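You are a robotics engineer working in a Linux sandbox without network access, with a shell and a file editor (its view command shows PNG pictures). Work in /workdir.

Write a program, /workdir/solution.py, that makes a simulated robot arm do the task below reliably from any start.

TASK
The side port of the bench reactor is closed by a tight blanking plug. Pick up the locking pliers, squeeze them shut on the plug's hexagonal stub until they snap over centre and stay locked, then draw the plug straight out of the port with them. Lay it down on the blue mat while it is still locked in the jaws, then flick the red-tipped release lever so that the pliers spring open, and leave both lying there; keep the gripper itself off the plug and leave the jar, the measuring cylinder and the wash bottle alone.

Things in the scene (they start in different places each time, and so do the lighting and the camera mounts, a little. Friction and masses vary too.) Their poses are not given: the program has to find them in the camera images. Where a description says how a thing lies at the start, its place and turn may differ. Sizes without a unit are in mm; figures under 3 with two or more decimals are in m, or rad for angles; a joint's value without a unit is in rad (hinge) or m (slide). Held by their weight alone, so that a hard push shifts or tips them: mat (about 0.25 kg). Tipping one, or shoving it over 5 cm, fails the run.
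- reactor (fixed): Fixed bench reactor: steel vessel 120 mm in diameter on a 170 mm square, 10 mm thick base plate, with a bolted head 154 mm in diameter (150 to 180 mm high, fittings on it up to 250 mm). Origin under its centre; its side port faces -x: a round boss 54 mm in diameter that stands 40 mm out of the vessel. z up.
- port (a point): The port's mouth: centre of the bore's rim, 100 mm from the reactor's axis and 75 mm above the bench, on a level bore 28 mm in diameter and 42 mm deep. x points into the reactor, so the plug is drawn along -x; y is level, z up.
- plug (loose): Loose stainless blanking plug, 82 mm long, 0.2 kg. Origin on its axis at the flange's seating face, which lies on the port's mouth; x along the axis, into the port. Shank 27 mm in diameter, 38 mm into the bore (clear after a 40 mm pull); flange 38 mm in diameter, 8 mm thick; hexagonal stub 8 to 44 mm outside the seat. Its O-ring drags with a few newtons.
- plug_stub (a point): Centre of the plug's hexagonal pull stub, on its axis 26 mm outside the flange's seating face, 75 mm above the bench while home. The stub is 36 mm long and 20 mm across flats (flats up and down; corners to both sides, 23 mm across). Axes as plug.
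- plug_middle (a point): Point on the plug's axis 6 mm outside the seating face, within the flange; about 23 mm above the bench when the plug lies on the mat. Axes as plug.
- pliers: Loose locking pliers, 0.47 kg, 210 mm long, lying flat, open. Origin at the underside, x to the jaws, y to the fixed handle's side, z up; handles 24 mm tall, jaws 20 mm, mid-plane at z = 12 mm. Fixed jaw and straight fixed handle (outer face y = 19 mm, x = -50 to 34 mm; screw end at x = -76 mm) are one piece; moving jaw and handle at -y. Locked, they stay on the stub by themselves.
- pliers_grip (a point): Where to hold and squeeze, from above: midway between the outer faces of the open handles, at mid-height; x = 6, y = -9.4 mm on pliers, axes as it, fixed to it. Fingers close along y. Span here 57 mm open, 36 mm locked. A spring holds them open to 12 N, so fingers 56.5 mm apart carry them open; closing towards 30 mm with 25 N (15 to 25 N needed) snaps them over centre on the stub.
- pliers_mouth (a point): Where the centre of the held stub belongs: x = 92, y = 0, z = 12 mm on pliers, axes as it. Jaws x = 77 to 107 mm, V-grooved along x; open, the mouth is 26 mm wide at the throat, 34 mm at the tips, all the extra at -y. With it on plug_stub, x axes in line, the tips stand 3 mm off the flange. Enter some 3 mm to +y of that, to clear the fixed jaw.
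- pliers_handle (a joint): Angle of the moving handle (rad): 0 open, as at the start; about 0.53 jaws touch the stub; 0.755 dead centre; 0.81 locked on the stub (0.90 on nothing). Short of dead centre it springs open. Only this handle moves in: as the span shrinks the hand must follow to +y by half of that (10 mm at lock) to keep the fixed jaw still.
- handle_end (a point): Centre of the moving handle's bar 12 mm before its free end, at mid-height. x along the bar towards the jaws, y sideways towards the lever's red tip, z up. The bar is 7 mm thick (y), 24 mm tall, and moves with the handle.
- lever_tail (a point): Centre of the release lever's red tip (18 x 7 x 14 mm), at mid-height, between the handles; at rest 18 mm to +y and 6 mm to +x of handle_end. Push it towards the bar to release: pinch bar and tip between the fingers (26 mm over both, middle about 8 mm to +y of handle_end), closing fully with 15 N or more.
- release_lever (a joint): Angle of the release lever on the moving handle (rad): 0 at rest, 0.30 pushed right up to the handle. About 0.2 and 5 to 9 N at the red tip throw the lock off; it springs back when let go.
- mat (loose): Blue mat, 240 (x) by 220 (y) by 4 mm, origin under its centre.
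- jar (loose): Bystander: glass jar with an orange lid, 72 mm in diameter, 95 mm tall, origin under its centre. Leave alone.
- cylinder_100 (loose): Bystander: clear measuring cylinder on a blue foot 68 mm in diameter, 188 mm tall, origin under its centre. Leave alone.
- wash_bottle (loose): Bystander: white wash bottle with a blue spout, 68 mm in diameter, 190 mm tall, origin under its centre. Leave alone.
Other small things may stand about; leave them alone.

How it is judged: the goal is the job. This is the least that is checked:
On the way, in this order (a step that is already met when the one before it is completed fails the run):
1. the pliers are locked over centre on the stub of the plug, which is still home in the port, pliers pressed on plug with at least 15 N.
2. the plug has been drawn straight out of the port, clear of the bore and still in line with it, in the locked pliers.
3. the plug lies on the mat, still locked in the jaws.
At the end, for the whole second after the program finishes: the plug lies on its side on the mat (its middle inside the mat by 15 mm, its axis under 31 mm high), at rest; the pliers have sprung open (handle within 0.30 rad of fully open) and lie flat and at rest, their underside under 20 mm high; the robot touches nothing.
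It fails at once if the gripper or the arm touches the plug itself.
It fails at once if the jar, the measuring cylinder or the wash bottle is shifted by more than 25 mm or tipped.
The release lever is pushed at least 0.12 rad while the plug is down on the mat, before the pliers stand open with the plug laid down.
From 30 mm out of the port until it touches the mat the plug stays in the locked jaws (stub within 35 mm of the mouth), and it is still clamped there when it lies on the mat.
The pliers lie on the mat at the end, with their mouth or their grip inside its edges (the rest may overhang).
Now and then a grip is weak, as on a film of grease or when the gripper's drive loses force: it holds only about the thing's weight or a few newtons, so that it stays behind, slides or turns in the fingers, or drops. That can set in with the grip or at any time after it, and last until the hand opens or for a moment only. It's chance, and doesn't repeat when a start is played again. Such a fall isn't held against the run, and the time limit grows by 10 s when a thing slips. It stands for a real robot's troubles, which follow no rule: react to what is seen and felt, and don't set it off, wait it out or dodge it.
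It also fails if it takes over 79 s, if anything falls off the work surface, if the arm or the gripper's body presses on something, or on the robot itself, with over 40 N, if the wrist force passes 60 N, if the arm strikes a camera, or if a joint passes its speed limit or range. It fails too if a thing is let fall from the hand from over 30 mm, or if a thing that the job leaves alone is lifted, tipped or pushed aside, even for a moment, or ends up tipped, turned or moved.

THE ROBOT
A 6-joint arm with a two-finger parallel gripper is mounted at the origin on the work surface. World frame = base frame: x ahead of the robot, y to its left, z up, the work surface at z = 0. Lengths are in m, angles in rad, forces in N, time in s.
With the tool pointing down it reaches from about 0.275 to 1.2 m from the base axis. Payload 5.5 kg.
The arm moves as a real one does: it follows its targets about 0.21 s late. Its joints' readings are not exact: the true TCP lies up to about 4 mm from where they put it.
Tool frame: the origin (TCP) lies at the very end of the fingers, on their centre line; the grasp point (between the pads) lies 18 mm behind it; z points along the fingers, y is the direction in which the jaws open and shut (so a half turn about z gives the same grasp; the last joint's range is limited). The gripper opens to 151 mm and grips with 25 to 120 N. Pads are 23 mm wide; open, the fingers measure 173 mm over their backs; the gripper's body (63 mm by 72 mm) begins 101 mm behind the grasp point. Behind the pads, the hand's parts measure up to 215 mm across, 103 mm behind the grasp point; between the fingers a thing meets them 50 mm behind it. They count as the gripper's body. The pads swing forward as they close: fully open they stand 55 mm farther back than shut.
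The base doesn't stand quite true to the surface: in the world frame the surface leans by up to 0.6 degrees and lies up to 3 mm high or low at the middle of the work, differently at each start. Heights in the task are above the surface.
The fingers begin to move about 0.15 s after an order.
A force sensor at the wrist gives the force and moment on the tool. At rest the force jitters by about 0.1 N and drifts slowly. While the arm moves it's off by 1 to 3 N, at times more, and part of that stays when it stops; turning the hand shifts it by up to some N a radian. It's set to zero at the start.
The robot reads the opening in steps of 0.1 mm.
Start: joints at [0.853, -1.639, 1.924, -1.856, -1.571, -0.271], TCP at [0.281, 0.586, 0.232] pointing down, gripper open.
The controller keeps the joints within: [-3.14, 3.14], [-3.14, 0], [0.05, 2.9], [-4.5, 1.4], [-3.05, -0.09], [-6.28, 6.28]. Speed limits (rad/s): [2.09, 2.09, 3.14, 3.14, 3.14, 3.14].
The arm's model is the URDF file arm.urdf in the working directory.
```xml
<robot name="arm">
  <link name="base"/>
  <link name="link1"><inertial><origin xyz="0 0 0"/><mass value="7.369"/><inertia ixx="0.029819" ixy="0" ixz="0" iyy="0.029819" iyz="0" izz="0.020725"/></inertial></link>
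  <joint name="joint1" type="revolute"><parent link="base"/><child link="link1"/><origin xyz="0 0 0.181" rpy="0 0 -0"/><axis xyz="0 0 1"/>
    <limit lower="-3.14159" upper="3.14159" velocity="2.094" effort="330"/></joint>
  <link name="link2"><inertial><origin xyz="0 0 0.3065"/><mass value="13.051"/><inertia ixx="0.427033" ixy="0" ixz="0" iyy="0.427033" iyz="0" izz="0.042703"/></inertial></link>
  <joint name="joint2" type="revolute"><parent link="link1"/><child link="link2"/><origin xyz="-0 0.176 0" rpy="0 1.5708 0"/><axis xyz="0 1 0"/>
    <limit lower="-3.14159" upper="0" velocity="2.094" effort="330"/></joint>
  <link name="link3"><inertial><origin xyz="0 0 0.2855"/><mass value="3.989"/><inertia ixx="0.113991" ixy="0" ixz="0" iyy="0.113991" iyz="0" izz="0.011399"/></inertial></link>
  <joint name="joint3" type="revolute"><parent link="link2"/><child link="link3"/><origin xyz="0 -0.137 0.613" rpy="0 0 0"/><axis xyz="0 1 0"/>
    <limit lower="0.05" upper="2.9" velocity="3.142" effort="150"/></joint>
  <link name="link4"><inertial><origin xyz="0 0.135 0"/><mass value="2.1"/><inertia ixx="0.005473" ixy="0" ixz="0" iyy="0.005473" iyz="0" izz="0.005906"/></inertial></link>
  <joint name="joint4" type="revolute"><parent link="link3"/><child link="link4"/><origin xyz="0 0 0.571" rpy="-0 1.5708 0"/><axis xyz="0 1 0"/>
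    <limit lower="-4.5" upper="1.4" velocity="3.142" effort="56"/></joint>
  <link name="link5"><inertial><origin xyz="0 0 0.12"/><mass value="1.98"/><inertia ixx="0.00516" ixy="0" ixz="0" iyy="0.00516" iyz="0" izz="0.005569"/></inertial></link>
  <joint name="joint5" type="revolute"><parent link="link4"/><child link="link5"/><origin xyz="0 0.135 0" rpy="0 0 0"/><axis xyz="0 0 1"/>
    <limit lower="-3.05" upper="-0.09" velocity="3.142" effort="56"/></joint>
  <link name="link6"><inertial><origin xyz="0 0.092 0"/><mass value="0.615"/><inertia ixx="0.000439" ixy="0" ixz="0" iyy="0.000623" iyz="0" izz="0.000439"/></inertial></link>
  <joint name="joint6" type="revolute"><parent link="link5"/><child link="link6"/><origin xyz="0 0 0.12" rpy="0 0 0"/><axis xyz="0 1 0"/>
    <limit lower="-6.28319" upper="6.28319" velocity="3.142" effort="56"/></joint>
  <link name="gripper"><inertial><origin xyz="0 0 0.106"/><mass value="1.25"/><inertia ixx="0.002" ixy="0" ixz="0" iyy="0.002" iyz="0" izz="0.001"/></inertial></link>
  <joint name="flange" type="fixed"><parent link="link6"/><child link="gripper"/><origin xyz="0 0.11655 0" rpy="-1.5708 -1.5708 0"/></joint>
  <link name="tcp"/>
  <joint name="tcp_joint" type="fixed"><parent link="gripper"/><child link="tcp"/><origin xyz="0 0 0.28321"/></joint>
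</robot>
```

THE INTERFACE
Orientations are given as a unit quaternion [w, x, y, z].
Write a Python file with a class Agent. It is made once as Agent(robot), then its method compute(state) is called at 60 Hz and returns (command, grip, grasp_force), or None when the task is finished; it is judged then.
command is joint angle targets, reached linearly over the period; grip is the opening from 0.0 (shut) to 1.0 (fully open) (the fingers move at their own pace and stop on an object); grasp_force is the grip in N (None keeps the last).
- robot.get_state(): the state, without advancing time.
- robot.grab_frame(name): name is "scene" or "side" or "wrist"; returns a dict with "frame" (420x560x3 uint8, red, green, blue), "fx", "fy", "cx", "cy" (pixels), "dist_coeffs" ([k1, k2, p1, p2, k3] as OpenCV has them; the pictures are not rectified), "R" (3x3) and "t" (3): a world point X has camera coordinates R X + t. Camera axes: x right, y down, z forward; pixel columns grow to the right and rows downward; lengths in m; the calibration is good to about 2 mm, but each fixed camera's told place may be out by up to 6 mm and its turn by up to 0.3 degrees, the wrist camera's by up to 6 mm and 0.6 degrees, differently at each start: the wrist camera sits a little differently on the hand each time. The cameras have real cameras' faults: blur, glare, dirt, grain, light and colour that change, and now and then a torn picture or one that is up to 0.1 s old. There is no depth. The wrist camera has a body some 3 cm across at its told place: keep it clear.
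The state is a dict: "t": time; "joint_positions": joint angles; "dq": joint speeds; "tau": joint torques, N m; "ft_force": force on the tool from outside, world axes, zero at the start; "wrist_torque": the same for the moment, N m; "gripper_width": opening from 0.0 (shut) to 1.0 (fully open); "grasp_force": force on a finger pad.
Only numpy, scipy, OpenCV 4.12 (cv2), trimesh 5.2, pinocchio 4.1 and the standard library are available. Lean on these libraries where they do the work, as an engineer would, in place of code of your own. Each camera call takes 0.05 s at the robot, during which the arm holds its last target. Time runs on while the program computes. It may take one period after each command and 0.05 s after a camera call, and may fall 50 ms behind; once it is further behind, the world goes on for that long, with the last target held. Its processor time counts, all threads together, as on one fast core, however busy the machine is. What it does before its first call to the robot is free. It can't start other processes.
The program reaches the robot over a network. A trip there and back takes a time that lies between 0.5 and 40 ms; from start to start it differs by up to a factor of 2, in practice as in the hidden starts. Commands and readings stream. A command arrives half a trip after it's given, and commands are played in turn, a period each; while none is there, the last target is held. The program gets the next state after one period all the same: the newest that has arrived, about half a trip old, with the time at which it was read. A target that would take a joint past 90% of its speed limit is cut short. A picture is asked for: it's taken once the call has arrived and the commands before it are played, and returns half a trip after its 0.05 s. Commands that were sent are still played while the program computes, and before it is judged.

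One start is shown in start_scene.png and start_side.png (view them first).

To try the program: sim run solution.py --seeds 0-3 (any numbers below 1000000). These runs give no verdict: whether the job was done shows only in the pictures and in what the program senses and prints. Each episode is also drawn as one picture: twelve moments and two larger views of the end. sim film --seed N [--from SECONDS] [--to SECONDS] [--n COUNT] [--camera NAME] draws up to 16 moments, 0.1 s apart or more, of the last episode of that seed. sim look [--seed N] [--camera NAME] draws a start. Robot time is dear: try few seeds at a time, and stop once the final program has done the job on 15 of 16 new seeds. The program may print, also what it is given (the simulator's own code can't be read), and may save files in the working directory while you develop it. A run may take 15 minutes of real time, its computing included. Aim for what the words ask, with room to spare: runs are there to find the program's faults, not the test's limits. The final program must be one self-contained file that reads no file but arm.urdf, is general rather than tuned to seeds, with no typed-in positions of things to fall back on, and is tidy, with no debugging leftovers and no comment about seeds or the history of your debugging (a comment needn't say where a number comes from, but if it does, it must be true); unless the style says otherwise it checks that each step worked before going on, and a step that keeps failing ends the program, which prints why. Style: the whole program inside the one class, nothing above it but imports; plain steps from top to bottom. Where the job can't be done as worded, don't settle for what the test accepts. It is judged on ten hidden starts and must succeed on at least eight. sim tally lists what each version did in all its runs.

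View /workdir/start_scene.png

View /workdir/start_side.png

```bash
cd /workdir; ls -la; sim --help; sim run --help; sim film --help; sim look --help; nproc; python3 -V; python3 -c "import matplotlib; print(matplotlib.__version__)"
```

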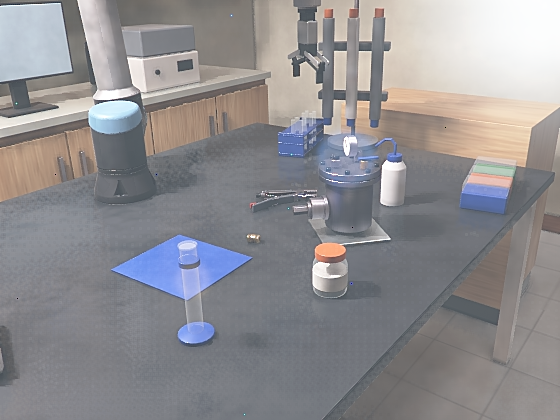

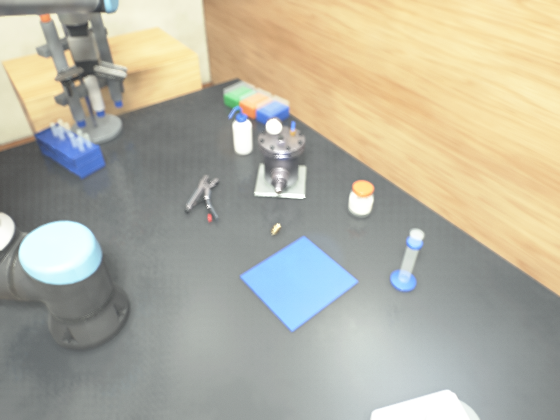

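```text
total 560
drwxr-xr-x  3 agent agent   4096 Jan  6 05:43 .
drwxr-xr-x 23 root  root    4096 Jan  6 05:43 ..
-rw-r--r--  1 agent agent   2863 Jan  1  1970 arm.urdf
drwxr-xr-x  2 agent agent   4096 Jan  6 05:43 pics
-rw-r--r--  1 agent agent 281429 Jan  1  1970 start_scene.png
-rw-r--r--  1 agent agent 272661 Jan  1  1970 start_side.png
usage: sim [-h] {run,look,film,tally} ...

positional arguments:
  {run,look,film,tally}

options:
  -h, --help            show this help message and exit
usage: sim run [-h] [--seeds SEEDS] [--film] program

positional arguments:
  program

options:
  -h, --help     show this help message and exit
  --seeds SEEDS
  --film
usage: sim film [-h] [--seed SEED] [--from START] [--to STOP] [--n N]
                [--camera CAMERA]

options:
  -h, --help       show this help message and exit
  --seed SEED
  --from START
  --to STOP
  --n N
  --camera CAMERA
usage: sim look [-h] [--seed SEED] [--camera CAMERA]

options:
  -h, --help       show this help message and exit
  --seed SEED
  --camera CAMERA
4
Python 3.13.15
Traceback (most recent call last):
  File "<string>", line 1, in <module>
    import matplotlib; print(matplotlib.__version__)
    ^^^^^^^^^^^^^^^^^
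ModuleNotFoundError: No module named 'matplotlib'
```

```bash
cd /workdir; for s in 0 1 2 3; do sim look --seed $s; done; sim look --seed 0 --camera wrist; ls -la pics; sim tally
```

```text
picture: /workdir/pics/look_1.png
picture: /workdir/pics/look_2.png
picture: /workdir/pics/look_3.png
picture: /workdir/pics/look_4.png
picture: /workdir/pics/look_5.png
total 1716
drwxr-xr-x 2 agent agent   4096 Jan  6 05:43 .
drwxr-xr-x 3 agent agent   4096 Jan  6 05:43 ..
-rw-r--r-- 1 agent agent 538894 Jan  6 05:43 look_1.png
-rw-r--r-- 1 agent agent 307515 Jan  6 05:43 look_2.png
-rw-r--r-- 1 agent agent 290901 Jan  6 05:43 look_3.png
-rw-r--r-- 1 agent agent 273985 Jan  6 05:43 look_4.png
-rw-r--r-- 1 agent agent 326483 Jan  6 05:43 look_5.png
no runs yet
```

```bash
cd /workdir; python3 -c "
import cv2,numpy as np
for i in range(1,6): print(cv2.imread(f'pics/look_{i}.png').shape)
im=[cv2.imread(f'pics/look_{i}.png') for i in range(1,6)]
cv2.imwrite('m.png',np.vstack([np.hstack(im[1:3]),np.hstack(im[3:5])]))
"
```

View /workdir/pics/look_1.png

View /workdir/m.png

```text
(420, 560, 3)
(420, 560, 3)
(420, 560, 3)
(420, 560, 3)
(420, 560, 3)
```

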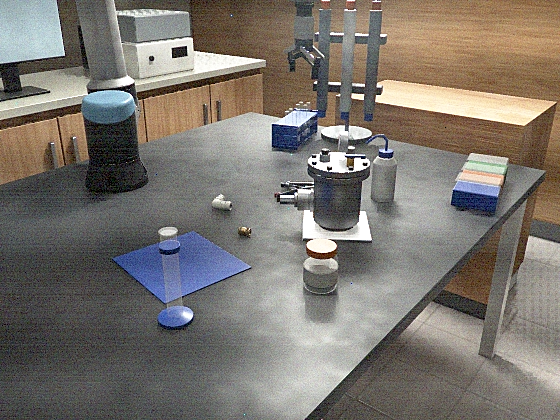

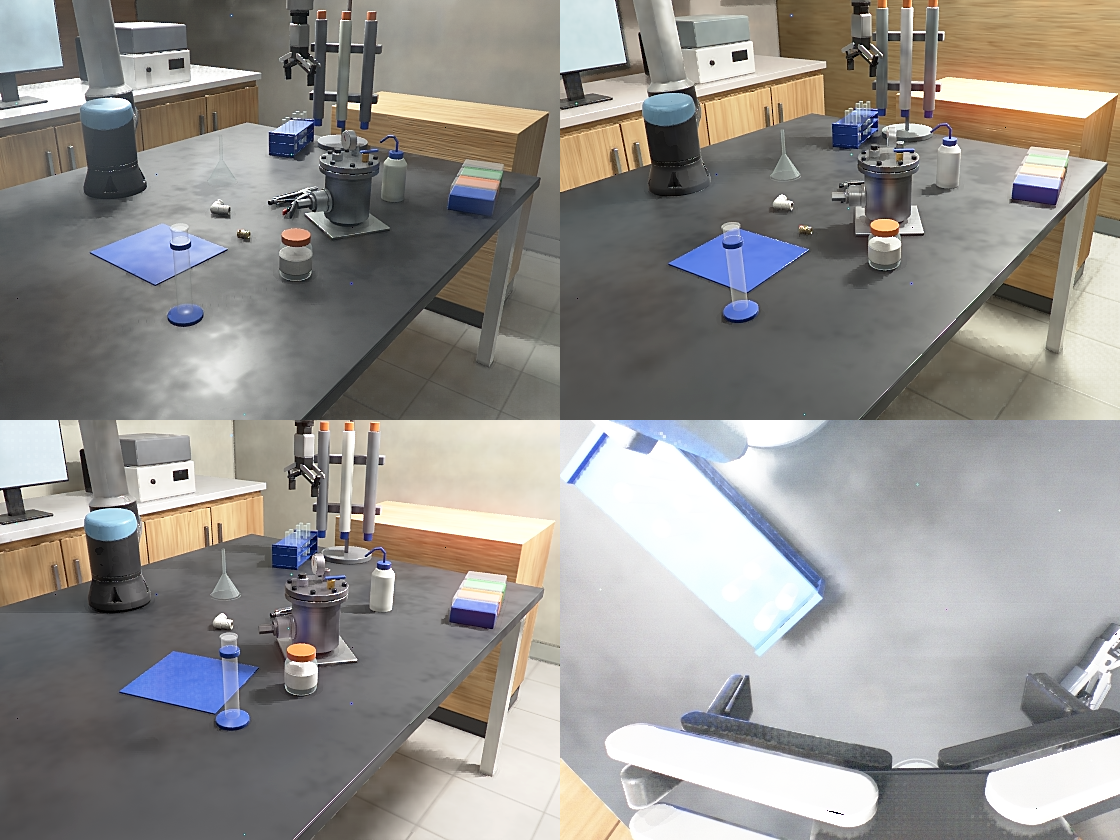

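```bash
cd /workdir; for s in 0 1 2 3 4 5 6 7 8; do sim look --seed $s --camera side; done; python3 -c "
import cv2,numpy as np
im=[cv2.imread(f'pics/look_{i}.png') for i in range(6,15)]
cv2.imwrite('m.png',np.vstack([np.hstack(im[i:i+3]) for i in (0,3,6)]))
"
mkdir -p data
cat > cap0.py <<'E'
import numpy as np, pickle, time, os
class Agent:
    def __init__(s,robot): s.r=robot; s.n=0
    def compute(s,st):
        print(st)
        fr={n:s.r.grab_frame(n) for n in ('scene','side','wrist')}
        for n,f in fr.items(): print(n,{k:v for k,v in f.items() if k!='frame'}, -np.array(f['R']).T@np.array(f['t']))
        print(os.getcwd())
        pickle.dump((st,fr),open(f'data/c0_{int(time.time()*1000)}.pkl','wb'))
        return None
E
sim run cap0.py --seeds 0; ls data
```

View /workdir/m.png

```text
picture: /workdir/pics/look_6.png
picture: /workdir/pics/look_7.png
picture: /workdir/pics/look_8.png
picture: /workdir/pics/look_9.png
picture: /workdir/pics/look_10.png
picture: /workdir/pics/look_11.png
picture: /workdir/pics/look_12.png
picture: /workdir/pics/look_13.png
picture: /workdir/pics/look_14.png
seed 0: ran (1.52 s)
  peaks (forces smoothed over 0.04 s; joint_speed as a share of its limit): {'wrist_N': 0.04, 'joint_speed': 0.0}
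  printed:
    {'t': 0.0, 'joint_positions': array([ 0.85298988, -1.63870542,  1.92421913, -1.85629598, -1.57080018,
           -0.27102633]), 'dq': array([ 0.0004616 , -0.00041952, -0.00096372, -0.00083096, -0.00093997,
           -0.0002509 ]), 'tau': array([-1.39155222e-02, -4.09313767e+01, -4.71074291e+01, -4.52587576e+00,
           -1.81440610e-02,  5.59022202e-03]), 'ft_force': array([0., 0., 0.]), 'wrist_torque': array([-3.81250857e-05, -5.36432136e-04,  3.24493378e-04]), 'grasp_force': 0.0, 'gripper_width': 0.9998938992042441}
    scene {'fx': 539.5833333333334, 'fy': 539.5833333333334, 'cx': 279.5, 'cy': 209.5, 'dist_coeffs': array([0., 0., 0., 0., 0.]), 'R': array([[ 0.79088306,  0.61194627,  0.00507425],
           [ 0.24765299, -0.31246381, -0.91707926],
           [-0.55961771,  0.7265591 , -0.39867266]]), 't': array([-0.50832481, -0.07228287,  1.69311546])} [ 1.36742395 -0.94166676  0.61128908]
    side {'fx': 428.39124999999996, 'fy': 428.39124999999996, 'cx': 276.79625000000004, 'cy': 189.97875, 'dist_coeffs': array([0., 0., 0., 0., 0.]), 'R': array([[ 0.79687846, -0.60413346,  0.0027338 ],
           [-0.38117713, -0.50628974, -0.77354683],
           [ 0.46870962,  0.61538075, -0.63373325]]), 't': array([-0.4815799 ,  0.30724318,  1.06594867])} [ 0.00125433 -0.79134875  0.91451065]
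    wrist {'fx': 342.9475, 'fy': 342.51, 'cx': 282.85999999999996, 'cy': 212.4225, 'dist_coeffs': array([-5.299e-02,  5.965e-02, -3.000e-05,  1.330e-03, -2.015e-02]), 'R': array([[ 9.01755461e-01, -4.32246547e-01,  1.00596968e-04],
           [-4.06704357e-01, -8.48390321e-01,  3.38859011e-01],
           [-1.46385292e-01, -3.05608877e-01, -9.40837159e-01]]), 't': array([0.02445334, 0.54381732, 0.67989807])} [0.29864901 0.67972211 0.4553935 ]
    /workdir
1 run
c0_1799214280351.pkl
```

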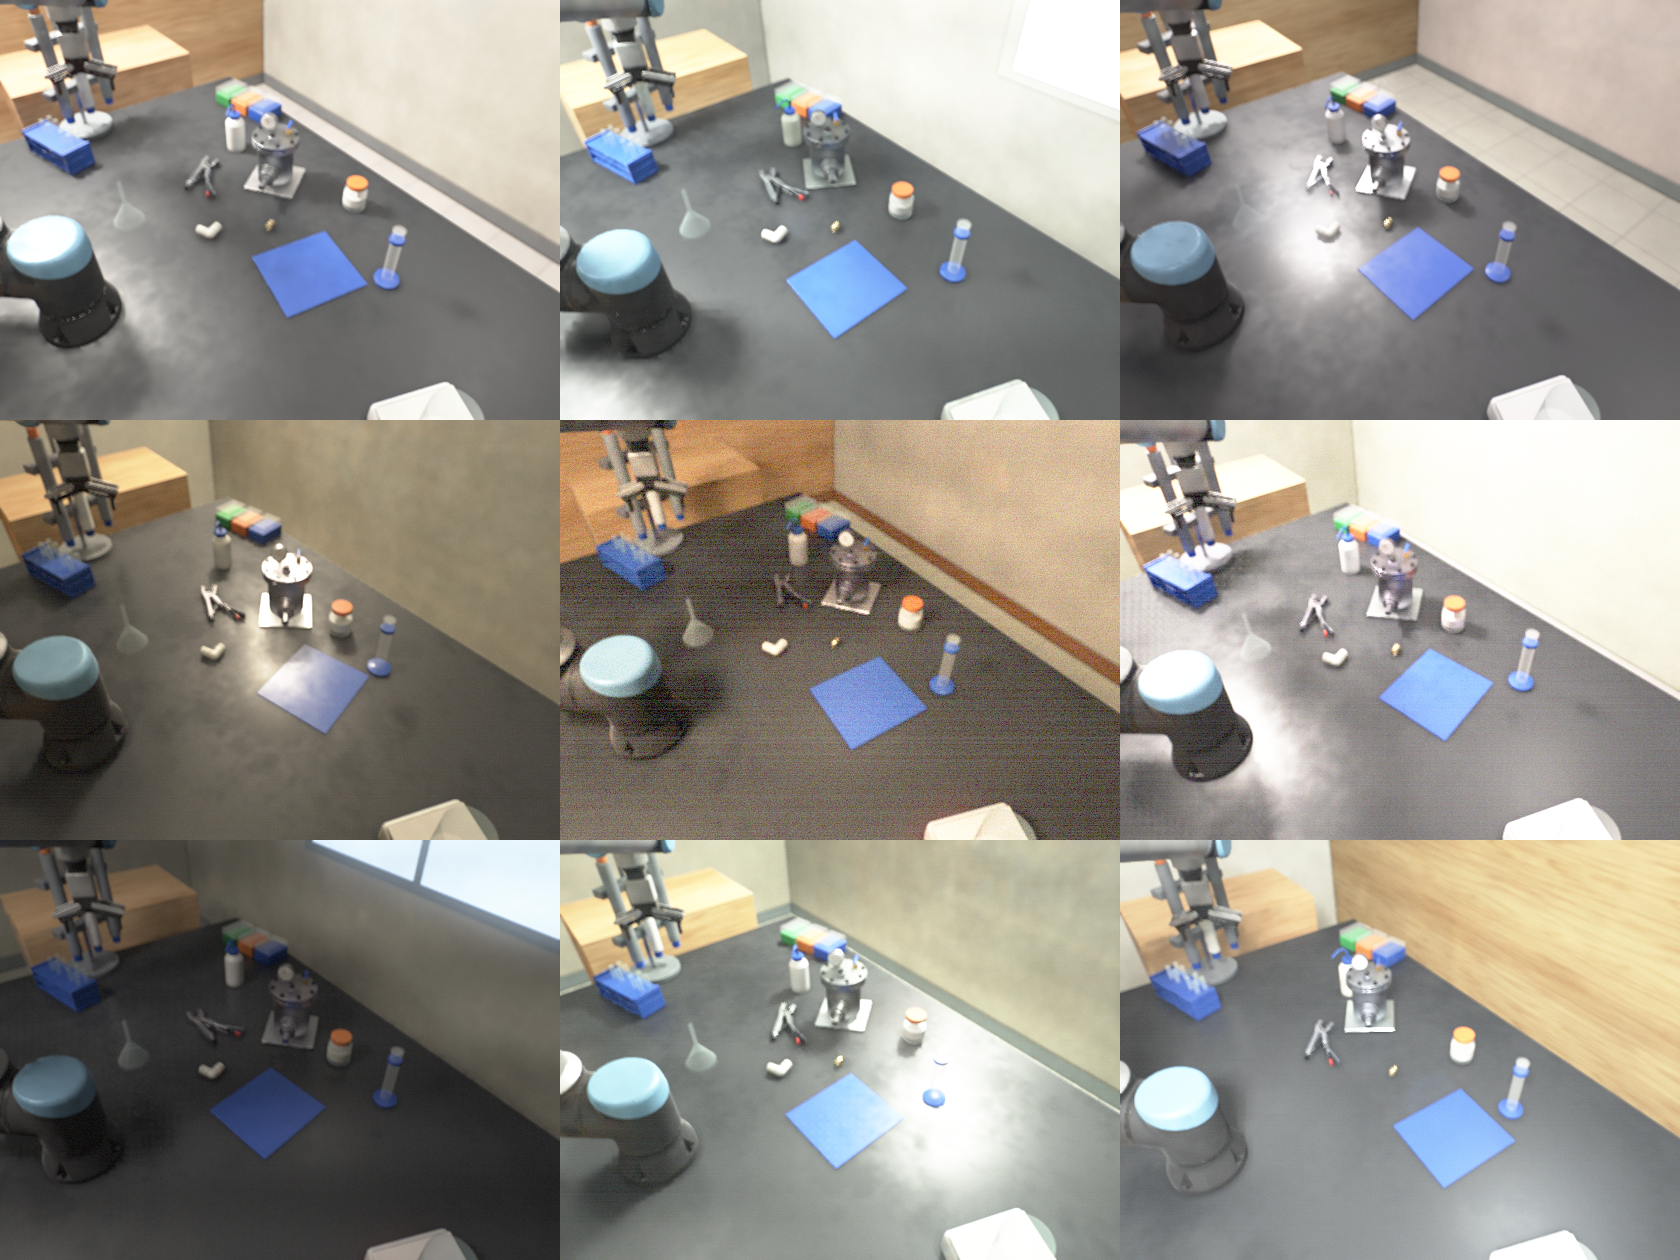

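```bash
cd /workdir; cat > geo.py <<'E'
import numpy as np, pickle, glob, pinocchio as pin, cv2
np.set_printoptions(precision=4,suppress=True)
m=pin.buildModelFromUrdf('arm.urdf'); d=m.createData(); fid=m.getFrameId('tcp')
def fk(q):
    pin.framesForwardKinematics(m,d,np.array(q)); return d.oMf[fid].homogeneous.copy()
def K(f): return np.array([[f['fx'],0,f['cx']],[0,f['fy'],f['cy']],[0,0,1]])
def back(f,uv,z):
    n=cv2.undistortPoints(np.array(uv,float).reshape(-1,1,2),K(f),f['dist_coeffs']).reshape(-1,2)
    r=np.c_[n,np.ones(len(n))]@f['R']; c=-f['R'].T@f['t']
    return c+r*((z-c[2])/r[:,2])[:,None]
def proj(f,X):
    return cv2.projectPoints(np.array(X,float).reshape(-1,3),cv2.Rodrigues(f['R'])[0],f['t'],K(f),f['dist_coeffs'])[0].reshape(-1,2)
if __name__=='__main__':
    st,fr=pickle.load(open(glob.glob('data/c0*')[0],'rb'))
    T=fk(st['joint_positions']); print(T)
    f=fr['wrist']; C=np.eye(4); C[:3,:3]=f['R'].T; C[:3,3]=-f['R'].T@f['t']; print(np.linalg.inv(T)@C)
    f=fr['side']
    for n,uv,z in [('reactor',(276,178),.01),('pl',(205,178),.01),('mat',(308,272),0),('jar',(355,205),0),('cyl',(387,279),0),('bottle',(236,146),0),('elbow',(208,232),0),('brass',(270,225),0),('funnel',(130,218),0),('rack',(60,155),0),('stand',(85,125),0)]: print(n,back(f,uv,z))
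E
python3 geo.py
```

```text
[[ 0.4321  0.9018 -0.      0.2809]
 [ 0.9018 -0.4321 -0.      0.5862]
 [-0.      0.     -1.      0.232 ]
 [ 0.      0.      0.      1.    ]]
[[-0.0002 -0.9408 -0.3388  0.092 ]
 [ 1.     -0.0002  0.     -0.0244]
 [-0.0001 -0.3388  0.9408 -0.2234]
 [ 0.      0.      0.      1.    ]]
reactor [[0.7074 0.1406 0.01  ]]
pl [[0.5119 0.2877 0.01  ]]
mat [[ 0.5322 -0.2363  0.    ]]
jar [[ 0.8333 -0.1164  0.    ]]
cyl [[ 0.6862 -0.3826 -0.    ]]
bottle [[0.7136 0.404  0.    ]]
elbow [[0.392  0.0622 0.    ]]
brass [[ 0.5587 -0.0257  0.    ]]
funnel [[0.2291 0.262  0.    ]]
rack [[0.1556 0.7475 0.    ]]
stand [[0.3012 0.9094 0.    ]]
```

```bash
cd /workdir; cat > base.py <<'E'
import numpy as np, pickle, time, cv2, pinocchio as pin
class Base:
    def __init__(s,robot):
        s.robot=robot
        s.m=pin.buildModelFromUrdf('arm.urdf'); s.d=s.m.createData(); s.fid=s.m.getFrameId('tcp')
        s.q=None; s.grip=1.0; s.force=25; s.gen=s.run(); s.log=[]; s.pics=[]
    def compute(s,st):
        s.st=st
        if s.q is None: s.q=np.array(st['joint_positions']); s.T=s.fk(s.q)
        try: next(s.gen)
        except StopIteration:
            pickle.dump((s.log,s.pics),open(f'data/{s.name}_{int(time.time()*10)}.pkl','wb')); return None
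        s.log.append((dict(st),s.q.copy(),s.grip))
        return s.q,s.grip,s.force
    def fk(s,q):
        pin.framesForwardKinematics(s.m,s.d,np.array(q)); return s.d.oMf[s.fid].homogeneous.copy()
    def set(s,T):
        q=s.q.copy()
        for _ in range(10):
            C=s.fk(q); e=np.r_[T[:3,3]-C[:3,3],pin.log3(T[:3,:3]@C[:3,:3].T)]
            if np.abs(e).max()<1e-6: break
            q+=np.linalg.solve(pin.computeFrameJacobian(s.m,s.d,q,s.fid,pin.LOCAL_WORLD_ALIGNED),e)
        s.q=q; s.T=T.copy()
    def pose(s,p,yaw,tilt=0):
        T=np.eye(4); T[:3,:3]=pin.exp3(np.array([0,0,yaw]))@np.diag([1.,-1,-1])@pin.exp3(np.array([0,tilt,0.])); T[:3,3]=p; return T
    def move(s,T,v=0.3,w=1.2):
        A=s.T.copy(); r=pin.log3(T[:3,:3]@A[:3,:3].T); dp=T[:3,3]-A[:3,3]
        n=int(60*max(0.3,1.5*np.linalg.norm(dp)/v,1.5*np.linalg.norm(r)/w))
        for i in range(1,n+1):
            u=i/n; u=u**3*(10-15*u+6*u*u); C=np.eye(4); C[:3,:3]=pin.exp3(r*u)@A[:3,:3]; C[:3,3]=A[:3,3]+dp*u; s.set(C); yield
    def wait(s,t):
        for _ in range(int(t*60)): yield
    def snap(s,tag,name='wrist'):
        f=s.robot.grab_frame(name); s.pics.append((tag,name,f,dict(s.st))); return f
E
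cat > c1_body.py <<'E'
class Agent(Base):
    name='c1'
    def look(s,tag,cam,yaw,tilt=0):
        T=s.pose([0,0,0],yaw,tilt); T[:3,3]=np.array(cam)-T[:3,:3]@[.092,-.0244,-.2234]
        yield from s.move(T,.45); yield from s.wait(.5); s.snap(tag); yield
    def run(s):
        s.snap('fix','side'); yield
        s.snap('fix','scene'); yield
        s.snap('start'); yield
        yield from s.move(s.pose([.33,.5,.36],1.1))
        yield from s.look('over',[.62,.15,.80],.9,.15)
        yield from s.look('pl1',[.55,.32,.50],1.2)
        yield from s.look('pl2',[.52,.33,.36],1.4)
        yield from s.move(s.pose([.5,.22,.3],1.))
        yield from s.look('re1',[.64,.08,.54],.8)
        yield from s.look('re2',[.62,.05,.40],.8)
        for g in (.7,.55,.374,.24,0):
            s.grip=g; yield from s.wait(1); s.snap(f'g{g}'); yield
E
cat base.py c1_body.py > cap1.py; sim run cap1.py --seeds 0-1; ls data
cat > show.py <<'E'
import sys,pickle,cv2,numpy as np
def sheet(ims,cols,out):
    ims=list(ims)
    while len(ims)%cols: ims.append(np.zeros_like(ims[0]))
    cv2.imwrite(out,np.vstack([np.hstack(ims[i:i+cols]) for i in range(0,len(ims),cols)]))
if __name__=='__main__':
    log,pics=pickle.load(open(sys.argv[1],'rb'))[:2]
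    ims=[]
    for tag,n,f,st in pics:
        if len(sys.argv)>2 and tag not in sys.argv[2:]: continue
        im=f['frame'][:,:,::-1].copy(); cv2.putText(im,tag,(5,20),0,.6,(0,255,0),2); ims.append(im)
    sheet(ims,3,'m.png')
E
python3 show.py $(ls data/c1*|head -1) over pl1 pl2 re1 re2 g0.55 g0.374 g0.24 g0; cp m.png m0.png;  python3 show.py $(ls data/c1*|tail -1) over pl1 pl2 re1 re2 g0.374
```

View /workdir/m0.png

View /workdir/m.png

```text
seed 0: ran (16.31 s)
  peaks (forces smoothed over 0.04 s; joint_speed as a share of its limit): {'wrist_N': 4.0, 'joint_speed': 0.49}
seed 1: ran (16.47 s)
  peaks (forces smoothed over 0.04 s; joint_speed as a share of its limit): {'wrist_N': 3.97, 'joint_speed': 0.49}
seed 0 drawn, picture: /workdir/pics/film_3_0.png
seed 1 drawn, picture: /workdir/pics/film_3_1.png
2 run
c0_1799214280351.pkl
c1_17992143994.pkl
```

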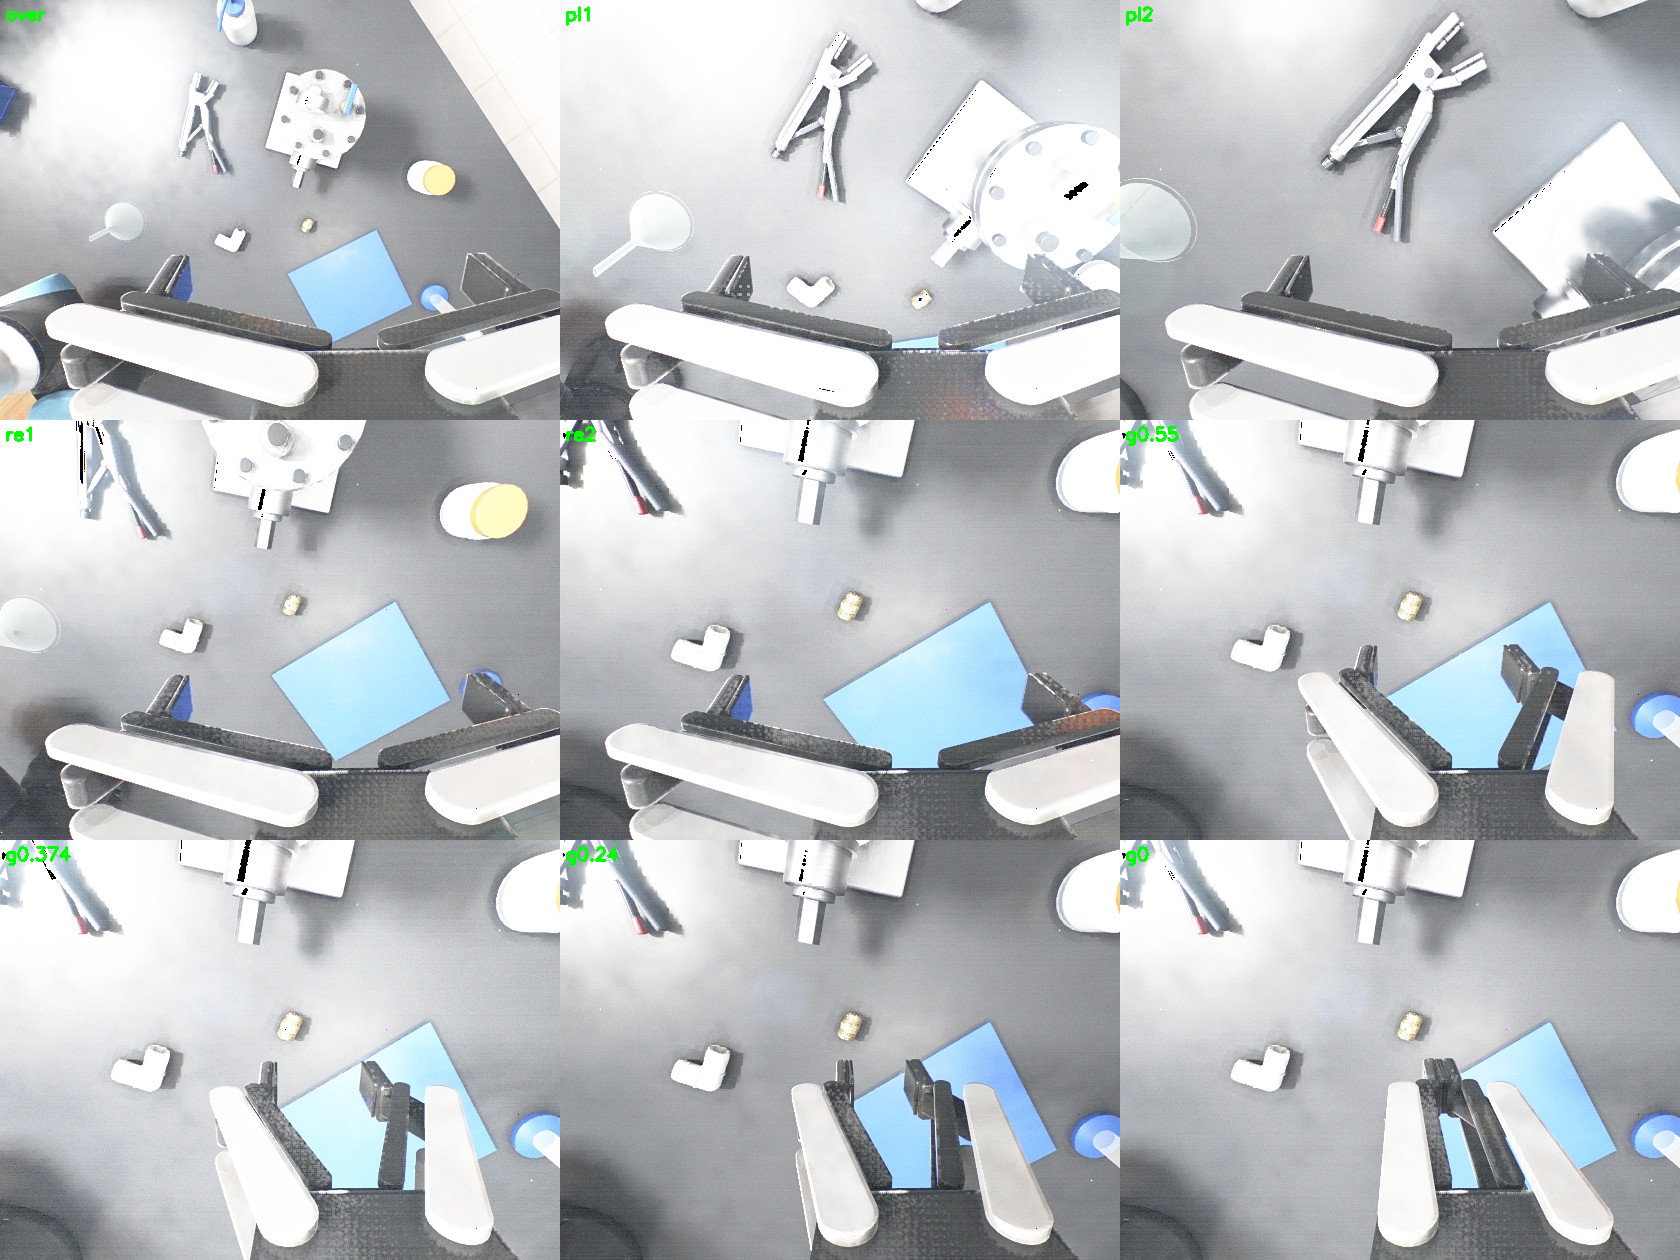

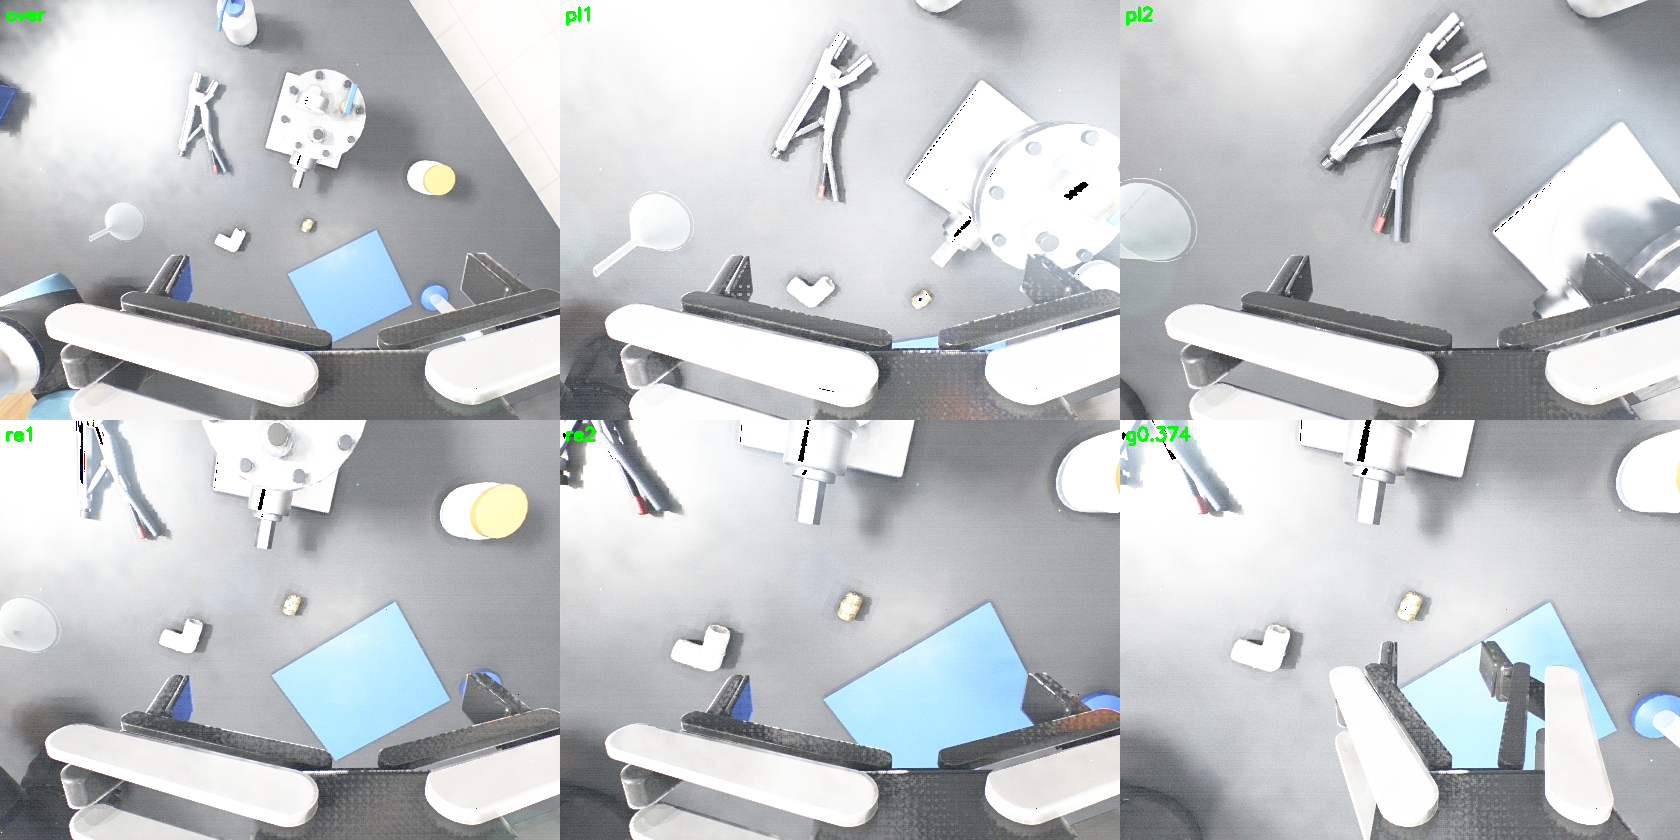

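```bash
cd /workdir; sed -i "s/{int(time.time()\*10)}/{int(time.time())}_{np.random.default_rng().integers(1000)}/" base.py
cat > rect.py <<'E'
from geo import *
def frame(x,y,yaw,z=0):
    T=np.eye(4); T[:3,:3]=pin.exp3(np.array([0,0,yaw])); T[:3,3]=x,y,z; return T
def rect(f,T,z,x0,x1,y0,y1,sc,grid=True):
    xs=x0+(np.arange(int((x1-x0)*sc)))/sc; ys=y1-(np.arange(int((y1-y0)*sc)))/sc
    X,Y=np.meshgrid(xs,ys); P=np.stack([X,Y,X*0+z],-1).reshape(-1,3)/1000@T[:3,:3].T+T[:3,3]
    c=P@f['R'].T+f['t']; n=c[:,:2]/c[:,2:]; k=f['dist_coeffs']; r2=(n**2).sum(1); x,y=n.T
    g=1+k[0]*r2+k[1]*r2**2+k[4]*r2**3
    u=(x*g+2*k[2]*x*y+k[3]*(r2+2*x*x))*f['fx']+f['cx']; v=(y*g+k[2]*(r2+2*y*y)+2*k[3]*x*y)*f['fy']+f['cy']
    im=cv2.remap(f['frame'][:,:,::-1].copy(),u.reshape(X.shape).astype('f4'),v.reshape(X.shape).astype('f4'),cv2.INTER_CUBIC)
    if grid:
        for x in range(int(np.ceil(x0/10)*10),int(x1),10):
            for y in range(int(np.ceil(y0/10)*10),int(y1),10):
                cv2.circle(im,(int((x-x0)*sc),int((y1-y)*sc)),2 if x%50==0 or y==0 else 1,(0,0,255) if x%50==0 or y==0 else (0,160,0),-1)
            if x%20==0: cv2.putText(im,str(x),(int((x-x0)*sc)-10,12),0,.4,(255,0,0),1)
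        for y in range(int(np.ceil(y0/10)*10),int(y1),10): cv2.putText(im,str(y),(0,int((y1-y)*sc)+4),0,.4,(255,0,0),1)
    return im
E
python3 -c "
from rect import *
log,pics=pickle.load(open(glob.glob('data/c1*')[0],'rb'))
P={t:f for t,n,f,s in pics}
f=P['pl2']
a=back(f,[(208,163),(300,65)],.024); print(a); dd=a[1]-a[0]; yaw=np.arctan2(dd[1],dd[0]); print(yaw)
T=frame(*a[0,:2],yaw); T=T@frame(.076,-.01,0); print(T)
cv2.imwrite('m.png',np.vstack([rect(P[k],T,24,-110,130,-90,40,6) for k in ('pl2','pl1')]))
W=np.array([(s['t'],s['gripper_width']*151,g*151) for s,q,g in log]); print(W[-330::6])
"
```

View /workdir/m.png

```text
[[0.435  0.2749 0.024 ]
 [0.5391 0.3484 0.024 ]]
0.6150061680531453
[[ 0.8168 -0.577   0.      0.5028]
 [ 0.577   0.8168  0.      0.3106]
 [ 0.      0.      1.      0.    ]
 [ 0.      0.      0.      1.    ]]
[[  8.9833 150.984  151.    ]
 [  9.0833 150.984  151.    ]
 [  9.1833 150.984  151.    ]
 [  9.2833 150.984  151.    ]
 [  9.3833 150.984  151.    ]
 [  9.5667 150.984  105.7   ]
 [  9.6667 150.4873 105.7   ]
 [  9.7667 139.9333 105.7   ]
 [  9.8667 125.7786 105.7   ]
 [  9.9667 108.2714 105.7   ]
 [ 10.0667 105.664  105.7   ]
 [ 10.1667 105.664  105.7   ]
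 [ 10.2667 105.664  105.7   ]
 [ 10.3667 105.664  105.7   ]
 [ 10.4667 105.664  105.7   ]
 [ 10.65   105.664   83.05  ]
 [ 10.75   105.664   83.05  ]
 [ 10.85    92.7508  83.05  ]
 [ 10.95    83.066   83.05  ]
 [ 11.05    83.066   83.05  ]
 [ 11.15    83.066   83.05  ]
 [ 11.25    83.066   83.05  ]
 [ 11.35    83.066   83.05  ]
 [ 11.45    83.066   83.05  ]
 [ 11.55    83.066   83.05  ]
 [ 11.7333  83.066   56.474 ]
 [ 11.8333  83.066   56.474 ]
 [ 11.9333  72.7604  56.474 ]
 [ 12.0333  57.364   56.474 ]
 [ 12.1333  56.4948  56.474 ]
 [ 12.2333  56.4948  56.474 ]
 [ 12.3333  56.4948  56.474 ]
 [ 12.4333  56.4948  56.474 ]
 [ 12.5333  56.4948  56.474 ]
 [ 12.6333  56.4948  56.474 ]
 [ 12.8167  56.4948  36.24  ]
 [ 12.9167  56.4948  36.24  ]
 [ 13.0167  48.7966  36.24  ]
 [ 13.1167  36.3802  36.24  ]
 [ 13.2167  36.256   36.24  ]
 [ 13.3167  36.256   36.24  ]
 [ 13.4167  36.256   36.24  ]
 [ 13.5167  36.256   36.24  ]
 [ 13.6167  36.256   36.24  ]
 [ 13.7167  36.256   36.24  ]
 [ 13.9     36.256    0.    ]
 [ 14.      36.256    0.    ]
 [ 14.1     31.1653   0.    ]
 [ 14.2     15.2722   0.    ]
 [ 14.3      0.6208   0.    ]
 [ 14.4      0.       0.    ]
 [ 14.5     -0.       0.    ]
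 [ 14.6     -0.       0.    ]
 [ 14.7      0.       0.    ]
 [ 14.8      0.       0.    ]]
```

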